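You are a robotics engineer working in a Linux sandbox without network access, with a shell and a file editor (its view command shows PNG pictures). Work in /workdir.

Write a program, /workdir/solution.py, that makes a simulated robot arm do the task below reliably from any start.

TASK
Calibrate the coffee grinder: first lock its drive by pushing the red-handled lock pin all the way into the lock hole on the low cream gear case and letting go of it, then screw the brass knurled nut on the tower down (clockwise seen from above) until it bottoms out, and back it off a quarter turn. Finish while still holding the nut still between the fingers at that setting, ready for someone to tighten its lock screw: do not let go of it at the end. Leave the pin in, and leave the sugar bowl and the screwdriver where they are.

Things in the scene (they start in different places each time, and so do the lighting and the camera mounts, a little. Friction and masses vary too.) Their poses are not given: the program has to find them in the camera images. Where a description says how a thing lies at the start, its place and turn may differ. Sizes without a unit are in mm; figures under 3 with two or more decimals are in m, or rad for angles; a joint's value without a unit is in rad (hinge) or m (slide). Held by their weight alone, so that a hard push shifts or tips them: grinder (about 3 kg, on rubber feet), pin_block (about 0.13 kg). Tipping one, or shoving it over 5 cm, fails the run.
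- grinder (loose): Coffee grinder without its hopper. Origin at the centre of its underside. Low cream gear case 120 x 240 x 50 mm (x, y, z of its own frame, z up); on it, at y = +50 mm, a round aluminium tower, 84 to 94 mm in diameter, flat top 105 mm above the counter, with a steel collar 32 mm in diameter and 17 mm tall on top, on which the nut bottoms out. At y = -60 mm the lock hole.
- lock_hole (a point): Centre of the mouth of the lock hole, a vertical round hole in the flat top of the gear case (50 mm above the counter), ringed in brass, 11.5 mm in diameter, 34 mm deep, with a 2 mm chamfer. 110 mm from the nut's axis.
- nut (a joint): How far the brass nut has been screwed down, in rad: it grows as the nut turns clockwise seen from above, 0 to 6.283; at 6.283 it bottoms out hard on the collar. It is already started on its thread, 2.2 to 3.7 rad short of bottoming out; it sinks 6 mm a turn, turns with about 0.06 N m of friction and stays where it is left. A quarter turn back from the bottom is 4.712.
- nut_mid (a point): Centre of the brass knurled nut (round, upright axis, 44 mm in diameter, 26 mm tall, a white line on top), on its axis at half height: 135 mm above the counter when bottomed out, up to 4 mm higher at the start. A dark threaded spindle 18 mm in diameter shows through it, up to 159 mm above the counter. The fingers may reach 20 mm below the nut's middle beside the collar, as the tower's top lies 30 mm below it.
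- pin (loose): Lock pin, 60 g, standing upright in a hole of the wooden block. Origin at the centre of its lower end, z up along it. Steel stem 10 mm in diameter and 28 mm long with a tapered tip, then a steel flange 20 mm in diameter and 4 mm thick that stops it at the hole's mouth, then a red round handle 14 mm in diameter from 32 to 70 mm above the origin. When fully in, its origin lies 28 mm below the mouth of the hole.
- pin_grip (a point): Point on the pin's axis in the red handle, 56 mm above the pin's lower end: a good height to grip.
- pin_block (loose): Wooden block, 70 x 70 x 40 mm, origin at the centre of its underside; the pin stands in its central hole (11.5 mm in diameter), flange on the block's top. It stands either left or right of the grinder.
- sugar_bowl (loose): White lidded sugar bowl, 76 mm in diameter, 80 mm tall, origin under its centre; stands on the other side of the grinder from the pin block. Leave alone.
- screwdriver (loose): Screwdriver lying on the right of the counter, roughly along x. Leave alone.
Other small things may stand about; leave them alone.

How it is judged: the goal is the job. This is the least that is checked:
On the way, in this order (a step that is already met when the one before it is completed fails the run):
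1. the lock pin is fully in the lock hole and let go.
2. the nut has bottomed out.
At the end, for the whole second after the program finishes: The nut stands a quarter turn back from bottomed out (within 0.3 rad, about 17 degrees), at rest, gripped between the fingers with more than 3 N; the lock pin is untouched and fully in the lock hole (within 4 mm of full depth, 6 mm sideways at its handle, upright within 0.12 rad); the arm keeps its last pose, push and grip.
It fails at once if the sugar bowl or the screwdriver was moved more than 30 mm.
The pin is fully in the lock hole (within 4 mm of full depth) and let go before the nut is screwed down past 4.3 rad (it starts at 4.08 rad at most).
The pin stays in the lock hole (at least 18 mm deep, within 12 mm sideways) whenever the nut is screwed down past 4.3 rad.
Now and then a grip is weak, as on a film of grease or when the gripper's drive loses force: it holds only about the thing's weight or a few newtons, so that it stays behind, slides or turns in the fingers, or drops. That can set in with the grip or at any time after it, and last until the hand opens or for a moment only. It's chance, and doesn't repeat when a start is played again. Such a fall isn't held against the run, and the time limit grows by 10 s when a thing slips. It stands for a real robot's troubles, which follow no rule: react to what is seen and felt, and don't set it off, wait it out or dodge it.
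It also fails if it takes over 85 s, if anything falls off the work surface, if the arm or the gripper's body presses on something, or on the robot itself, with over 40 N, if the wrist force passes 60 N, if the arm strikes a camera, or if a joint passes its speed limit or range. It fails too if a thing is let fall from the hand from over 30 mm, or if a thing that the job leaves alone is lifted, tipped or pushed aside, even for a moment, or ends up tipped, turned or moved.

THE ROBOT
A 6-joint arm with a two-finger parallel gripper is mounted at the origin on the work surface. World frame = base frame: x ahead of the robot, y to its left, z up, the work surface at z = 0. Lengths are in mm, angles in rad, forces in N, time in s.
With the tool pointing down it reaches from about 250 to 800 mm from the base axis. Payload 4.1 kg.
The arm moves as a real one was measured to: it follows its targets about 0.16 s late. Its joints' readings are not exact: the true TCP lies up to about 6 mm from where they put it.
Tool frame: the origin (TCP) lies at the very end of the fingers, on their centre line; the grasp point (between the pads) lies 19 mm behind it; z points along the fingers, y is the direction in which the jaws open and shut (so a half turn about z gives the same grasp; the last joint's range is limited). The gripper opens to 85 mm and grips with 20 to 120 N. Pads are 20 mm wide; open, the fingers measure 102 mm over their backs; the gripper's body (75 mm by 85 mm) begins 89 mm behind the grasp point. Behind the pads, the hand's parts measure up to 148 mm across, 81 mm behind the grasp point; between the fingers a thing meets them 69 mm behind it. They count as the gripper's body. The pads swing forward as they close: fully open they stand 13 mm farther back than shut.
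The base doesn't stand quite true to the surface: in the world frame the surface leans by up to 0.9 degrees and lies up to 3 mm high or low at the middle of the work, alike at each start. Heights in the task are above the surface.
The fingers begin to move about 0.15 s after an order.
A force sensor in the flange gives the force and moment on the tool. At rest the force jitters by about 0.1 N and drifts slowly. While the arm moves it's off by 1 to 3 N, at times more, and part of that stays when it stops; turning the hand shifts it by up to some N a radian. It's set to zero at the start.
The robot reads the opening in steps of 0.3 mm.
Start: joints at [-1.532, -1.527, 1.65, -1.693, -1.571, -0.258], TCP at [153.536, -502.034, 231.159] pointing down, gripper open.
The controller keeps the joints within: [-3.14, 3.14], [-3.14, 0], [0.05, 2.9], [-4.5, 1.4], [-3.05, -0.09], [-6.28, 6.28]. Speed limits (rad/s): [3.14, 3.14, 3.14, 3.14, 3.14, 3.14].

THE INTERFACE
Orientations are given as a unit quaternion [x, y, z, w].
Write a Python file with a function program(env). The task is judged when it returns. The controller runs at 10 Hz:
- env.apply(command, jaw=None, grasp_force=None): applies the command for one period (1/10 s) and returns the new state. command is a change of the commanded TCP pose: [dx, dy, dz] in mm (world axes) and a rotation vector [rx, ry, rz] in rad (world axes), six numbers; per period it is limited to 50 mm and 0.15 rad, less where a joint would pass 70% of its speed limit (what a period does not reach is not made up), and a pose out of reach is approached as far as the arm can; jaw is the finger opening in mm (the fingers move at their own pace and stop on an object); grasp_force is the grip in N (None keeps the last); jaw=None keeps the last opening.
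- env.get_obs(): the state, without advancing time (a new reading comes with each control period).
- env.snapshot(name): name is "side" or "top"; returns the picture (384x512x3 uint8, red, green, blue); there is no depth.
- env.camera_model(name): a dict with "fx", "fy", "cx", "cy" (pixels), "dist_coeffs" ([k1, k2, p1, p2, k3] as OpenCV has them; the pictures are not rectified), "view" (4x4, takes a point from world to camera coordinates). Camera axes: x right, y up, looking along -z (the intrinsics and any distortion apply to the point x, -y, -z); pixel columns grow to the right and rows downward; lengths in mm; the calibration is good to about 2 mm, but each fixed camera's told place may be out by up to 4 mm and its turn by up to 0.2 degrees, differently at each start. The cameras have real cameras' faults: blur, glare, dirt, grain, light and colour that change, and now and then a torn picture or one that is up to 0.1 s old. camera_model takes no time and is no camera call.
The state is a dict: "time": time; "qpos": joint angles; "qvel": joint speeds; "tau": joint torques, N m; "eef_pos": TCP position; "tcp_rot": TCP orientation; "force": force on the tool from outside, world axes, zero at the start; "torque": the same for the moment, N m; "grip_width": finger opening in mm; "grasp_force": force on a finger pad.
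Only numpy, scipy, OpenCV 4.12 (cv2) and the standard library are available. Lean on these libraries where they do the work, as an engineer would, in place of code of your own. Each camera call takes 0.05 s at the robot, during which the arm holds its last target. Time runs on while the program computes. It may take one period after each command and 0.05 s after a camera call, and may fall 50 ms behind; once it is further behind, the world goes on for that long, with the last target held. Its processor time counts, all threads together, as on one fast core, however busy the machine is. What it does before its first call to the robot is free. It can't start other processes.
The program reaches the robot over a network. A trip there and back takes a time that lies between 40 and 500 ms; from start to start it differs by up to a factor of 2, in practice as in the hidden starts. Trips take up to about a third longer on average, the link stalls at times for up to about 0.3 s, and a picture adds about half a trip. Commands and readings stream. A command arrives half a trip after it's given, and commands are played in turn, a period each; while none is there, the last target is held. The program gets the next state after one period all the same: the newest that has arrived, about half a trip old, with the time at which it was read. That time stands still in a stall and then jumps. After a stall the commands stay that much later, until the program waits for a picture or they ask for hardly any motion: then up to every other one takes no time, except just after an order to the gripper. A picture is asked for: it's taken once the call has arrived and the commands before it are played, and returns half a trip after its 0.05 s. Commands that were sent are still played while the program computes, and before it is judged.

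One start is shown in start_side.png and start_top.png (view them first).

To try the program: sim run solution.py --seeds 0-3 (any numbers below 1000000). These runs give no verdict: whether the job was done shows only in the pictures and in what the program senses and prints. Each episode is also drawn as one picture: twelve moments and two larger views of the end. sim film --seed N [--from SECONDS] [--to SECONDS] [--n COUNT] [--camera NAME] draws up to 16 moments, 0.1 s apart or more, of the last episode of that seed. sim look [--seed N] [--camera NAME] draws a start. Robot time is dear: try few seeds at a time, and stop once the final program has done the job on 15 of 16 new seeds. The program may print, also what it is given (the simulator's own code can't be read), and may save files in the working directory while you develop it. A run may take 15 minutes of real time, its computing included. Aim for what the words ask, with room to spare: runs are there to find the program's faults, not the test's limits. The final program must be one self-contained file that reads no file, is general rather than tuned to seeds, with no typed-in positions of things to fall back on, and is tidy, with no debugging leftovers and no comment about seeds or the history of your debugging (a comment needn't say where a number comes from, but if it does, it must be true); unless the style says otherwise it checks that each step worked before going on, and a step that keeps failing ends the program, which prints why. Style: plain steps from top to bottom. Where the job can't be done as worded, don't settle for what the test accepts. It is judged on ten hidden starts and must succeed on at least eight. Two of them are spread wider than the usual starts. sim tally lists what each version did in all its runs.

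View /workdir/start_side.png

View /workdir/start_top.png

```bash
cd /workdir; ls -la; sim --help; sim run --help; sim look --help; sim film --help; nproc; python3 -c "import matplotlib; print('mpl')"
```

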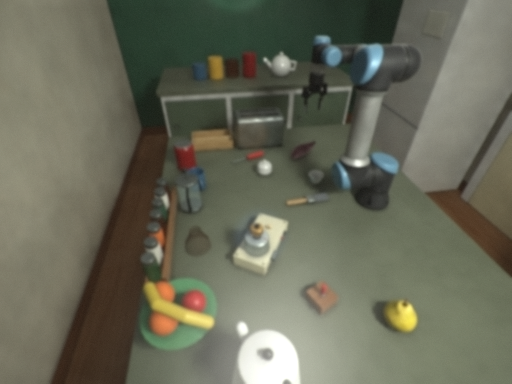

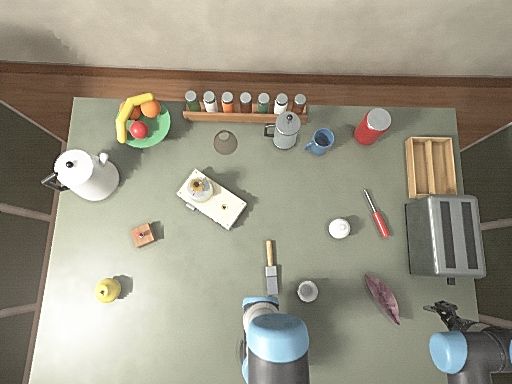

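```text
total 544
drwxr-xr-x  3 agent agent   4096 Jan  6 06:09 .
drwxr-xr-x 23 root  root    4096 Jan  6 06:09 ..
drwxr-xr-x  2 agent agent   4096 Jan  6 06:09 pics
-rw-r--r--  1 agent agent 240297 Jan  1  1970 start_side.png
-rw-r--r--  1 agent agent 302487 Jan  1  1970 start_top.png
usage: sim [-h] {run,look,film,tally} ...

positional arguments:
  {run,look,film,tally}

options:
  -h, --help            show this help message and exit
usage: sim run [-h] [--seeds SEEDS] [--film] program

positional arguments:
  program

options:
  -h, --help     show this help message and exit
  --seeds SEEDS
  --film
usage: sim look [-h] [--seed SEED] [--camera CAMERA]

options:
  -h, --help       show this help message and exit
  --seed SEED
  --camera CAMERA
usage: sim film [-h] [--seed SEED] [--from START] [--to STOP] [--n N]
                [--camera CAMERA]

options:
  -h, --help       show this help message and exit
  --seed SEED
  --from START
  --to STOP
  --n N
  --camera CAMERA
4
Traceback (most recent call last):
  File "<string>", line 1, in <module>
    import matplotlib; print('mpl')
    ^^^^^^^^^^^^^^^^^
ModuleNotFoundError: No module named 'matplotlib'
```

```bash
cd /workdir; for s in 0 1 2 3 4 5; do sim look --seed $s; done; ls pics; python3 -c "import cv2,scipy,numpy;print(cv2.__version__,scipy.__version__,numpy.__version__)"; sim tally
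```

```text
picture: /workdir/pics/look_1.png
picture: /workdir/pics/look_2.png
picture: /workdir/pics/look_3.png
picture: /workdir/pics/look_4.png
picture: /workdir/pics/look_5.png
picture: /workdir/pics/look_6.png
look_1.png
look_2.png
look_3.png
look_4.png
look_5.png
look_6.png
4.12.0 1.16.1 2.3.5
no runs yet
```

```bash
cd /workdir; python3 -c "
import cv2,numpy as np
a=[cv2.imread(f'pics/look_{i}.png') for i in range(1,7)]
print([x.shape for x in a])
"
```

View /workdir/pics/look_1.png

```text
[(384, 512, 3), (384, 512, 3), (384, 512, 3), (384, 512, 3), (384, 512, 3), (384, 512, 3)]
```

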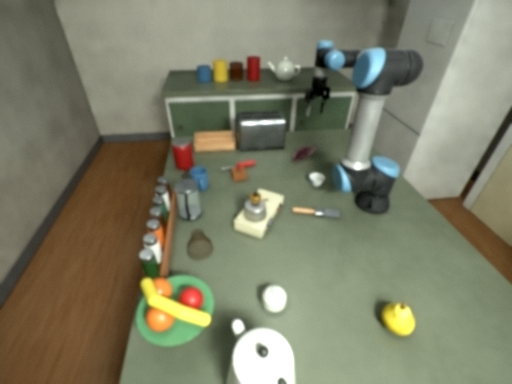

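```bash
cd /workdir; for s in 0 1 2 3 4 5 6 7 8 9 10 11; do sim look --seed $s --camera top; done >/dev/null; ls pics
python3 -c "
import cv2,numpy as np
a=[cv2.imread(f'pics/look_{i}.png') for i in range(7,19)]
cv2.imwrite('m.png',np.vstack([np.hstack(a[i*3:i*3+3]) for i in range(4)]))
"
mkdir -p data
cat > cap.py <<'E'
import numpy as np, pickle, time, os
def program(env):
    d={'cam':{n:env.camera_model(n) for n in('top','side')},'obs':env.get_obs(),'top':[],'side':[]}
    print(d['cam'],d['obs'])
    for i in range(4):
        for n in('top','side'):
            d[n].append(env.snapshot(n))
    for i in range(3): print(env.apply(np.zeros(6))['time'])
    k=len(os.listdir('data'))
    pickle.dump(d,open(f'data/cap{k}.pkl','wb'))
E
sim run cap.py --seeds 0-1; ls data
```

View /workdir/m.png

```text
look_1.png
look_10.png
look_11.png
look_12.png
look_13.png
look_14.png
look_15.png
look_16.png
look_17.png
look_18.png
look_2.png
look_3.png
look_4.png
look_5.png
look_6.png
look_7.png
look_8.png
look_9.png
seed 0: ran (3.36 s)
  peaks (forces smoothed over 0.04 s; joint_speed as a share of its limit): {'wrist_N': 0.04, 'joint_speed': 0.0}
  printed:
    {'top': {'fx': 317.20000000000005, 'fy': 317.20000000000005, 'cx': 256.7, 'cy': 200.22, 'dist_coeffs': array([0.0362, 0.    , 0.    , 0.    , 0.    ]), 'view': array([[-2.31398003e-02, -9.99732095e-01,  5.36293131e-04,
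             3.44202489e+01],
           [ 9.78043142e-01, -2.25266480e-02,  2.07181470e-01,
            -5.58227067e+02],
           [-2.07113884e-01,  5.31865567e-03,  9.78302382e-01,
            -1.13371956e+03],
           [ 0.00000000e+00,  0.00000000e+00,  0.00000000e+00,
             1.00000000e+00]])}, 'side': {'fx': 279.3813333333334, 'fy': 279.3813333333334, 'cx': 253.79333333333332, 'cy': 196.04399999999998, 'dist_coeffs': array([0., 0., 0., 0., 0.]), 'view': array([[-9.90301783e-01,  1.35957335e-01,  2.86003819e-02,
             5.39753185e+02],
           [-6.08167586e-02, -6.09298221e-01,  7.90605464e-01,
            -3.72665344e+01],
           [ 1.24914774e-01,  7.81198618e-01,  6.11657599e-01,
            -1.29516310e+03],
           [ 0.00000000e+00,  0.00000000e+00,  0.00000000e+00,
             1.00000000e+00]])}} {'time': 0.0, 'qpos': array([-1.532112, -1.527108,  1.649628, -1.6932  , -1.5708  , -0.258132]), 'qvel': array([ 0.00064765, -0.00076748, -0.00310204, -0.0007094 , -0.00268158,
           -0.00021737]), 'tau': array([ 3.99569125e-01, -2.50996058e+01, -2.29153566e+01, -2.53181106e+00,
            1.21555725e-02,  1.18198266e-02]), 'eef_pos': array([ 153.52938958, -502.02512337,  231.14907027]), 'tcp_rot': array([ 8.03889679e-01, -5.94778430e-01, -3.78098371e-05, -4.42353945e-05]), 'force': array([0., 0., 0.]), 'torque': array([-7.71644421e-05, -1.08572835e-03,  6.56768371e-04]), 'grasp_force': 0.0, 'grip_width': 85.365}
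    1.7167
    1.825
    1.9333
seed 1: ran (3.28 s)
  peaks (forces smoothed over 0.04 s; joint_speed as a share of its limit): {'wrist_N': 0.04, 'joint_speed': 0.0}
  printed:
    {'top': {'fx': 317.20000000000005, 'fy': 317.20000000000005, 'cx': 256.7, 'cy': 200.22, 'dist_coeffs': array([0.0362, 0.    , 0.    , 0.    , 0.    ]), 'view': array([[-3.91499665e-02, -9.99217358e-01, -5.65249561e-03,
             5.63965453e+01],
           [ 9.75926394e-01, -3.94508357e-02,  2.14502460e-01,
            -5.56201417e+02],
           [-2.14557577e-01,  2.88134445e-03,  9.76707092e-01,
            -1.15485849e+03],
           [ 0.00000000e+00,  0.00000000e+00,  0.00000000e+00,
             1.00000000e+00]])}, 'side': {'fx': 279.3813333333334, 'fy': 279.3813333333334, 'cx': 253.79333333333332, 'cy': 196.04399999999998, 'dist_coeffs': array([0., 0., 0., 0., 0.]), 'view': array([[-9.86182252e-01,  1.65588008e-01, -5.01777348e-03,
             5.34232200e+02],
           [-1.06290244e-01, -6.09212768e-01,  7.85851250e-01,
            -4.22542452e+00],
           [ 1.27070652e-01,  7.75525896e-01,  6.18395209e-01,
            -1.31690866e+03],
           [ 0.00000000e+00,  0.00000000e+00,  0.00000000e+00,
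             1.00000000e+00]])}} {'time': 0.0, 'qpos': array([-1.5321  , -1.527096,  1.649604, -1.693212, -1.5708  , -0.258096]), 'qvel': array([-0.00116242,  0.00050849, -0.00271598,  0.00027105,  0.00235528,
            0.00206652]), 'tau': array([  0.40597442, -25.13833858, -22.90073747,  -2.52742453,
             0.04479552,   0.02751104]), 'eef_pos': array([ 153.53591969, -502.03634606,  231.15591546]), 'tcp_rot': array([ 8.03882542e-01, -5.94788077e-01, -3.03055905e-05, -3.48712426e-05]), 'force': array([0., 0., 0.]), 'torque': array([0.01258421, 0.00838899, 0.00474187]), 'grasp_force': 0.0, 'grip_width': 85.365}
    1.6667
    1.7667
    1.8667
seed 0 drawn, picture: /workdir/pics/film_2_0.png
seed 1 drawn, picture: /workdir/pics/film_2_1.png
2 run
cap0.pkl
cap1.pkl
```

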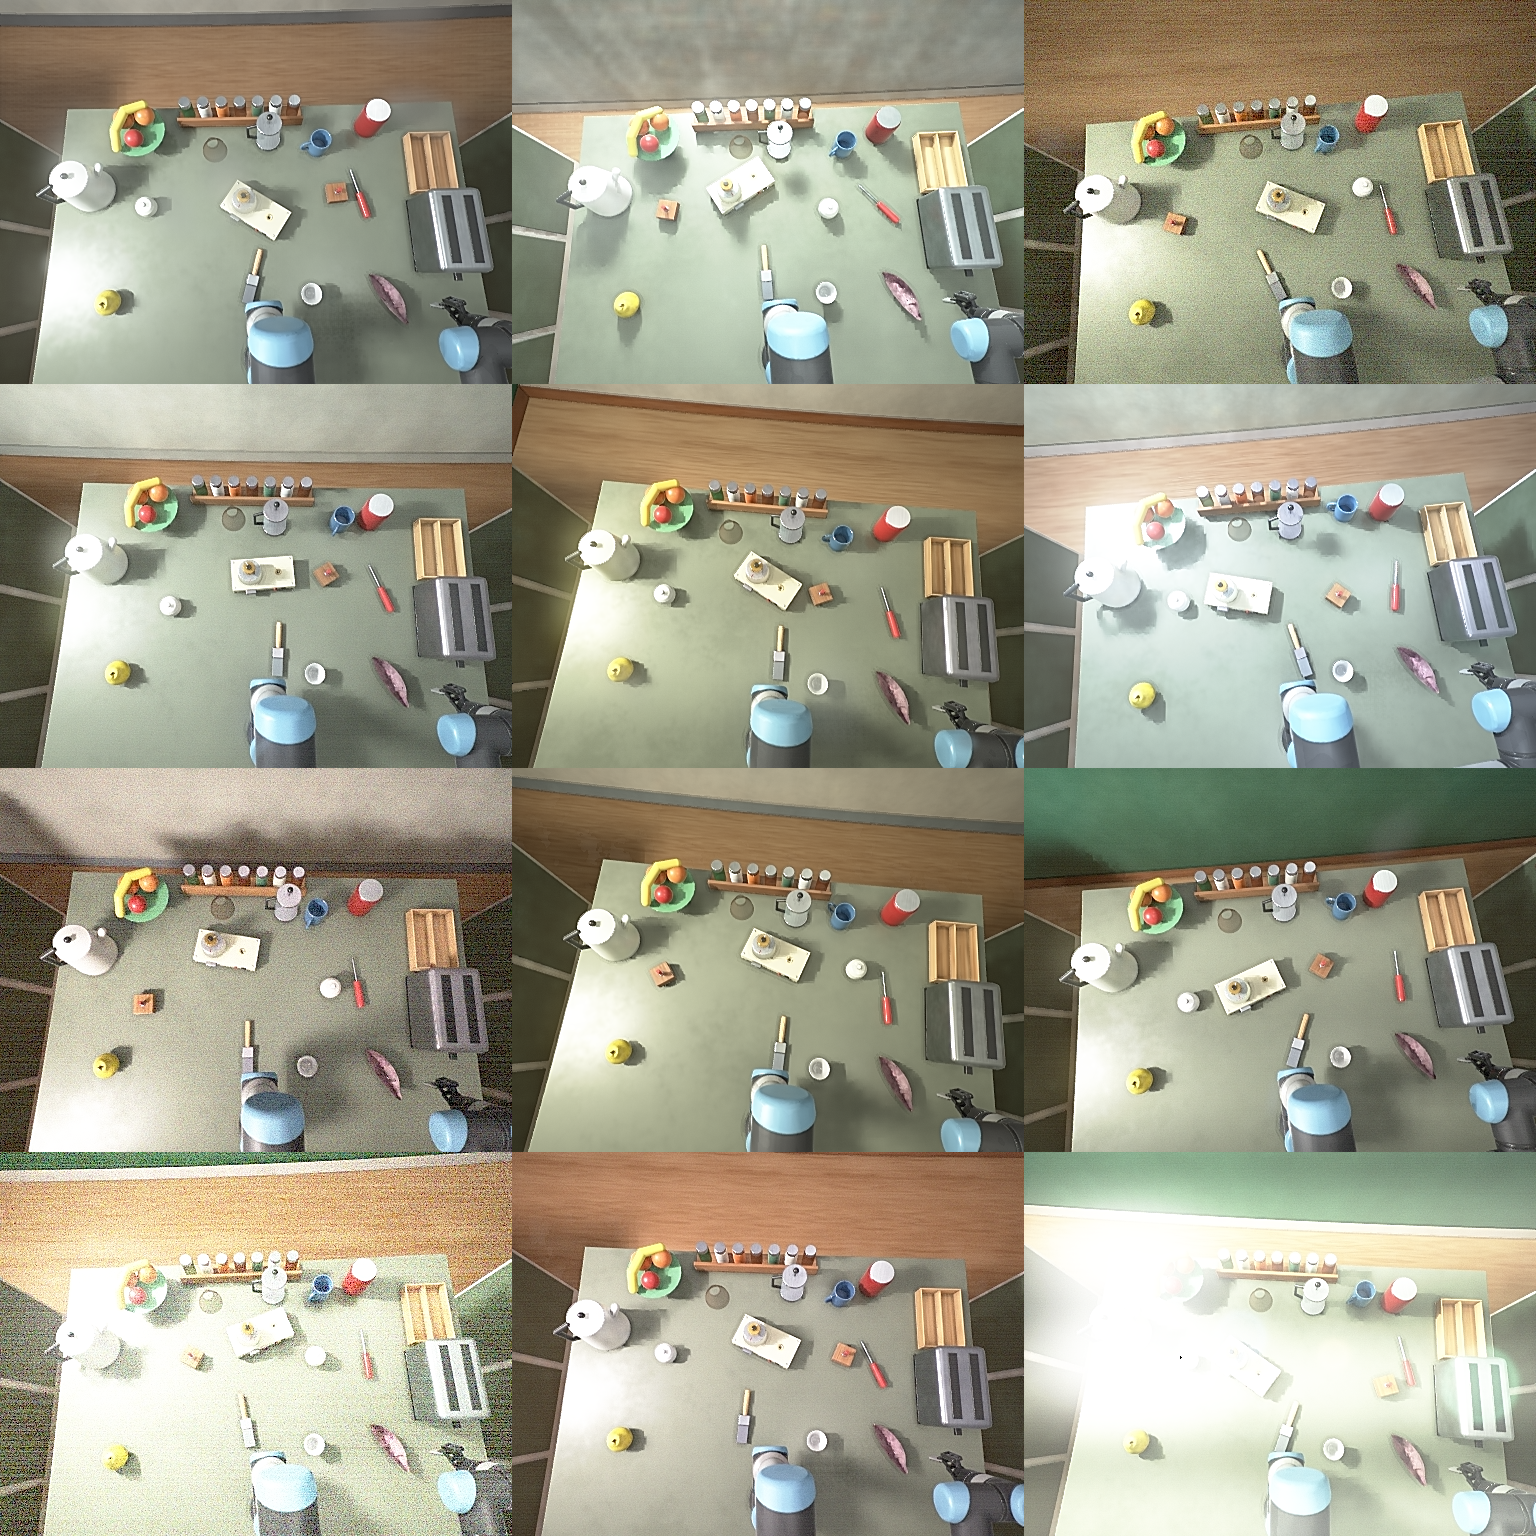

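```bash
cd /workdir; sed -i "/print(d\['cam'\]/d; s/for i in range(3): print.*/print(env.apply(np.zeros(6))['time'])/; s/range(4)/range(3)/" cap.py; for s in 2 3 4 5 6 7 8 9 10 11; do sim run cap.py --seeds $s | head -1; done; ls data
cat > geo.py <<'E'
import numpy as np,cv2,pickle
def proj(c,P):
    P=np.asarray(P,float);q=P@c['view'][:3,:3].T+c['view'][:3,3]
    x=q[...,0]/-q[...,2];y=-q[...,1]/-q[...,2];k=1+c['dist_coeffs'][0]*(x*x+y*y)
    return np.stack([c['fx']*x*k+c['cx'],c['fy']*y*k+c['cy']],-1)
def load(k): return pickle.load(open(f'data/cap{k}.pkl','rb'))
E
python3 -c "
from geo import *
rows=[]
for k in range(12):
    d=load(k)
    t=np.mean(d['top'],0).astype('uint8')[140:260,110:390];s=np.mean(d['side'],0).astype('uint8')[150:320,190:350]
    rows.append(np.hstack([cv2.resize(t,(700,300),interpolation=cv2.INTER_CUBIC),cv2.resize(s,(282,300),interpolation=cv2.INTER_CUBIC)]))
    print([np.linalg.inv(d['cam'][n]['view'])[:3,3].round() for n in('top','side')],[round(x.mean(),1) for x in d['top']],[round(x.mean(),1) for x in d['side']])
cv2.imwrite('m.png',np.vstack([np.hstack(rows[i*2:i*2+2]) for i in range(6)])[...,::-1])
"
```

View /workdir/m.png

```text
seed 2: ran (2.83 s)
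seed 3: ran (2.9 s)
seed 4: ran (2.82 s)
seed 5: ran (2.98 s)
seed 6: ran (3.14 s)
seed 7: ran (3.18 s)
seed 8: ran (2.99 s)
seed 9: ran (2.51 s)
seed 10: ran (3.0 s)
seed 11: ran (2.66 s)
cap0.pkl
cap1.pkl
cap10.pkl
cap11.pkl
cap2.pkl
cap3.pkl
cap4.pkl
cap5.pkl
cap6.pkl
cap7.pkl
cap8.pkl
cap9.pkl
[array([ 312.,   28., 1225.]), array([694., 916., 806.])] [np.float64(132.6), np.float64(132.6), np.float64(132.6), np.float64(132.6)] [np.float64(118.9), np.float64(118.9), np.float64(118.9), np.float64(118.9)]
[array([ 297.,   38., 1248.]), array([694., 930., 820.])] [np.float64(166.1), np.float64(166.1), np.float64(166.1), np.float64(166.1)] [np.float64(76.8), np.float64(77.4), np.float64(77.3), np.float64(77.5)]
[array([ 307.,   56., 1250.]), array([690., 933., 842.])] [np.float64(128.5), np.float64(128.9), np.float64(127.8)] [np.float64(117.9), np.float64(118.0), np.float64(117.9)]
[array([ 320.,   39., 1252.]), array([674., 938., 806.])] [np.float64(148.9), np.float64(149.1), np.float64(149.1)] [np.float64(41.8), np.float64(41.7), np.float64(41.7)]
[array([ 298.,   25., 1252.]), array([710., 904., 835.])] [np.float64(133.8), np.float64(132.2), np.float64(133.0)] [np.float64(28.5), np.float64(28.4), np.float64(28.0)]
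[array([ 306.,   50., 1239.]), array([678., 927., 825.])] [np.float64(177.7), np.float64(177.7), np.float64(177.7)] [np.float64(172.8), np.float64(172.9), np.float64(173.0)]
[array([ 334.,   24., 1239.]), array([695., 914., 818.])] [np.float64(145.5), np.float64(146.0), np.float64(144.0)] [np.float64(129.8), np.float64(130.2), np.float64(130.9)]
[array([ 294.,   29., 1231.]), array([676., 910., 826.])] [np.float64(127.8), np.float64(128.0), np.float64(127.9)] [np.float64(152.2), np.float64(152.4), np.float64(152.9)]
[array([ 328.,   48., 1241.]), array([710., 919., 843.])] [np.float64(123.3), np.float64(123.6), np.float64(121.8)] [np.float64(116.2), np.float64(116.2), np.float64(116.2)]
[array([ 305.,   37., 1251.]), array([708., 932., 829.])] [np.float64(195.4), np.float64(195.4), np.float64(195.3)] [np.float64(106.4), np.float64(106.4), np.float64(106.4)]
[array([ 333.,   30., 1257.]), array([712., 933., 844.])] [np.float64(144.1), np.float64(143.8), np.float64(143.8)] [np.float64(32.1), np.float64(33.0), np.float64(32.0)]
[array([ 304.,   30., 1257.]), array([701., 914., 847.])] [np.float64(216.8), np.float64(212.5), np.float64(211.7)] [np.float64(90.6), np.float64(96.3), np.float64(96.6)]
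```

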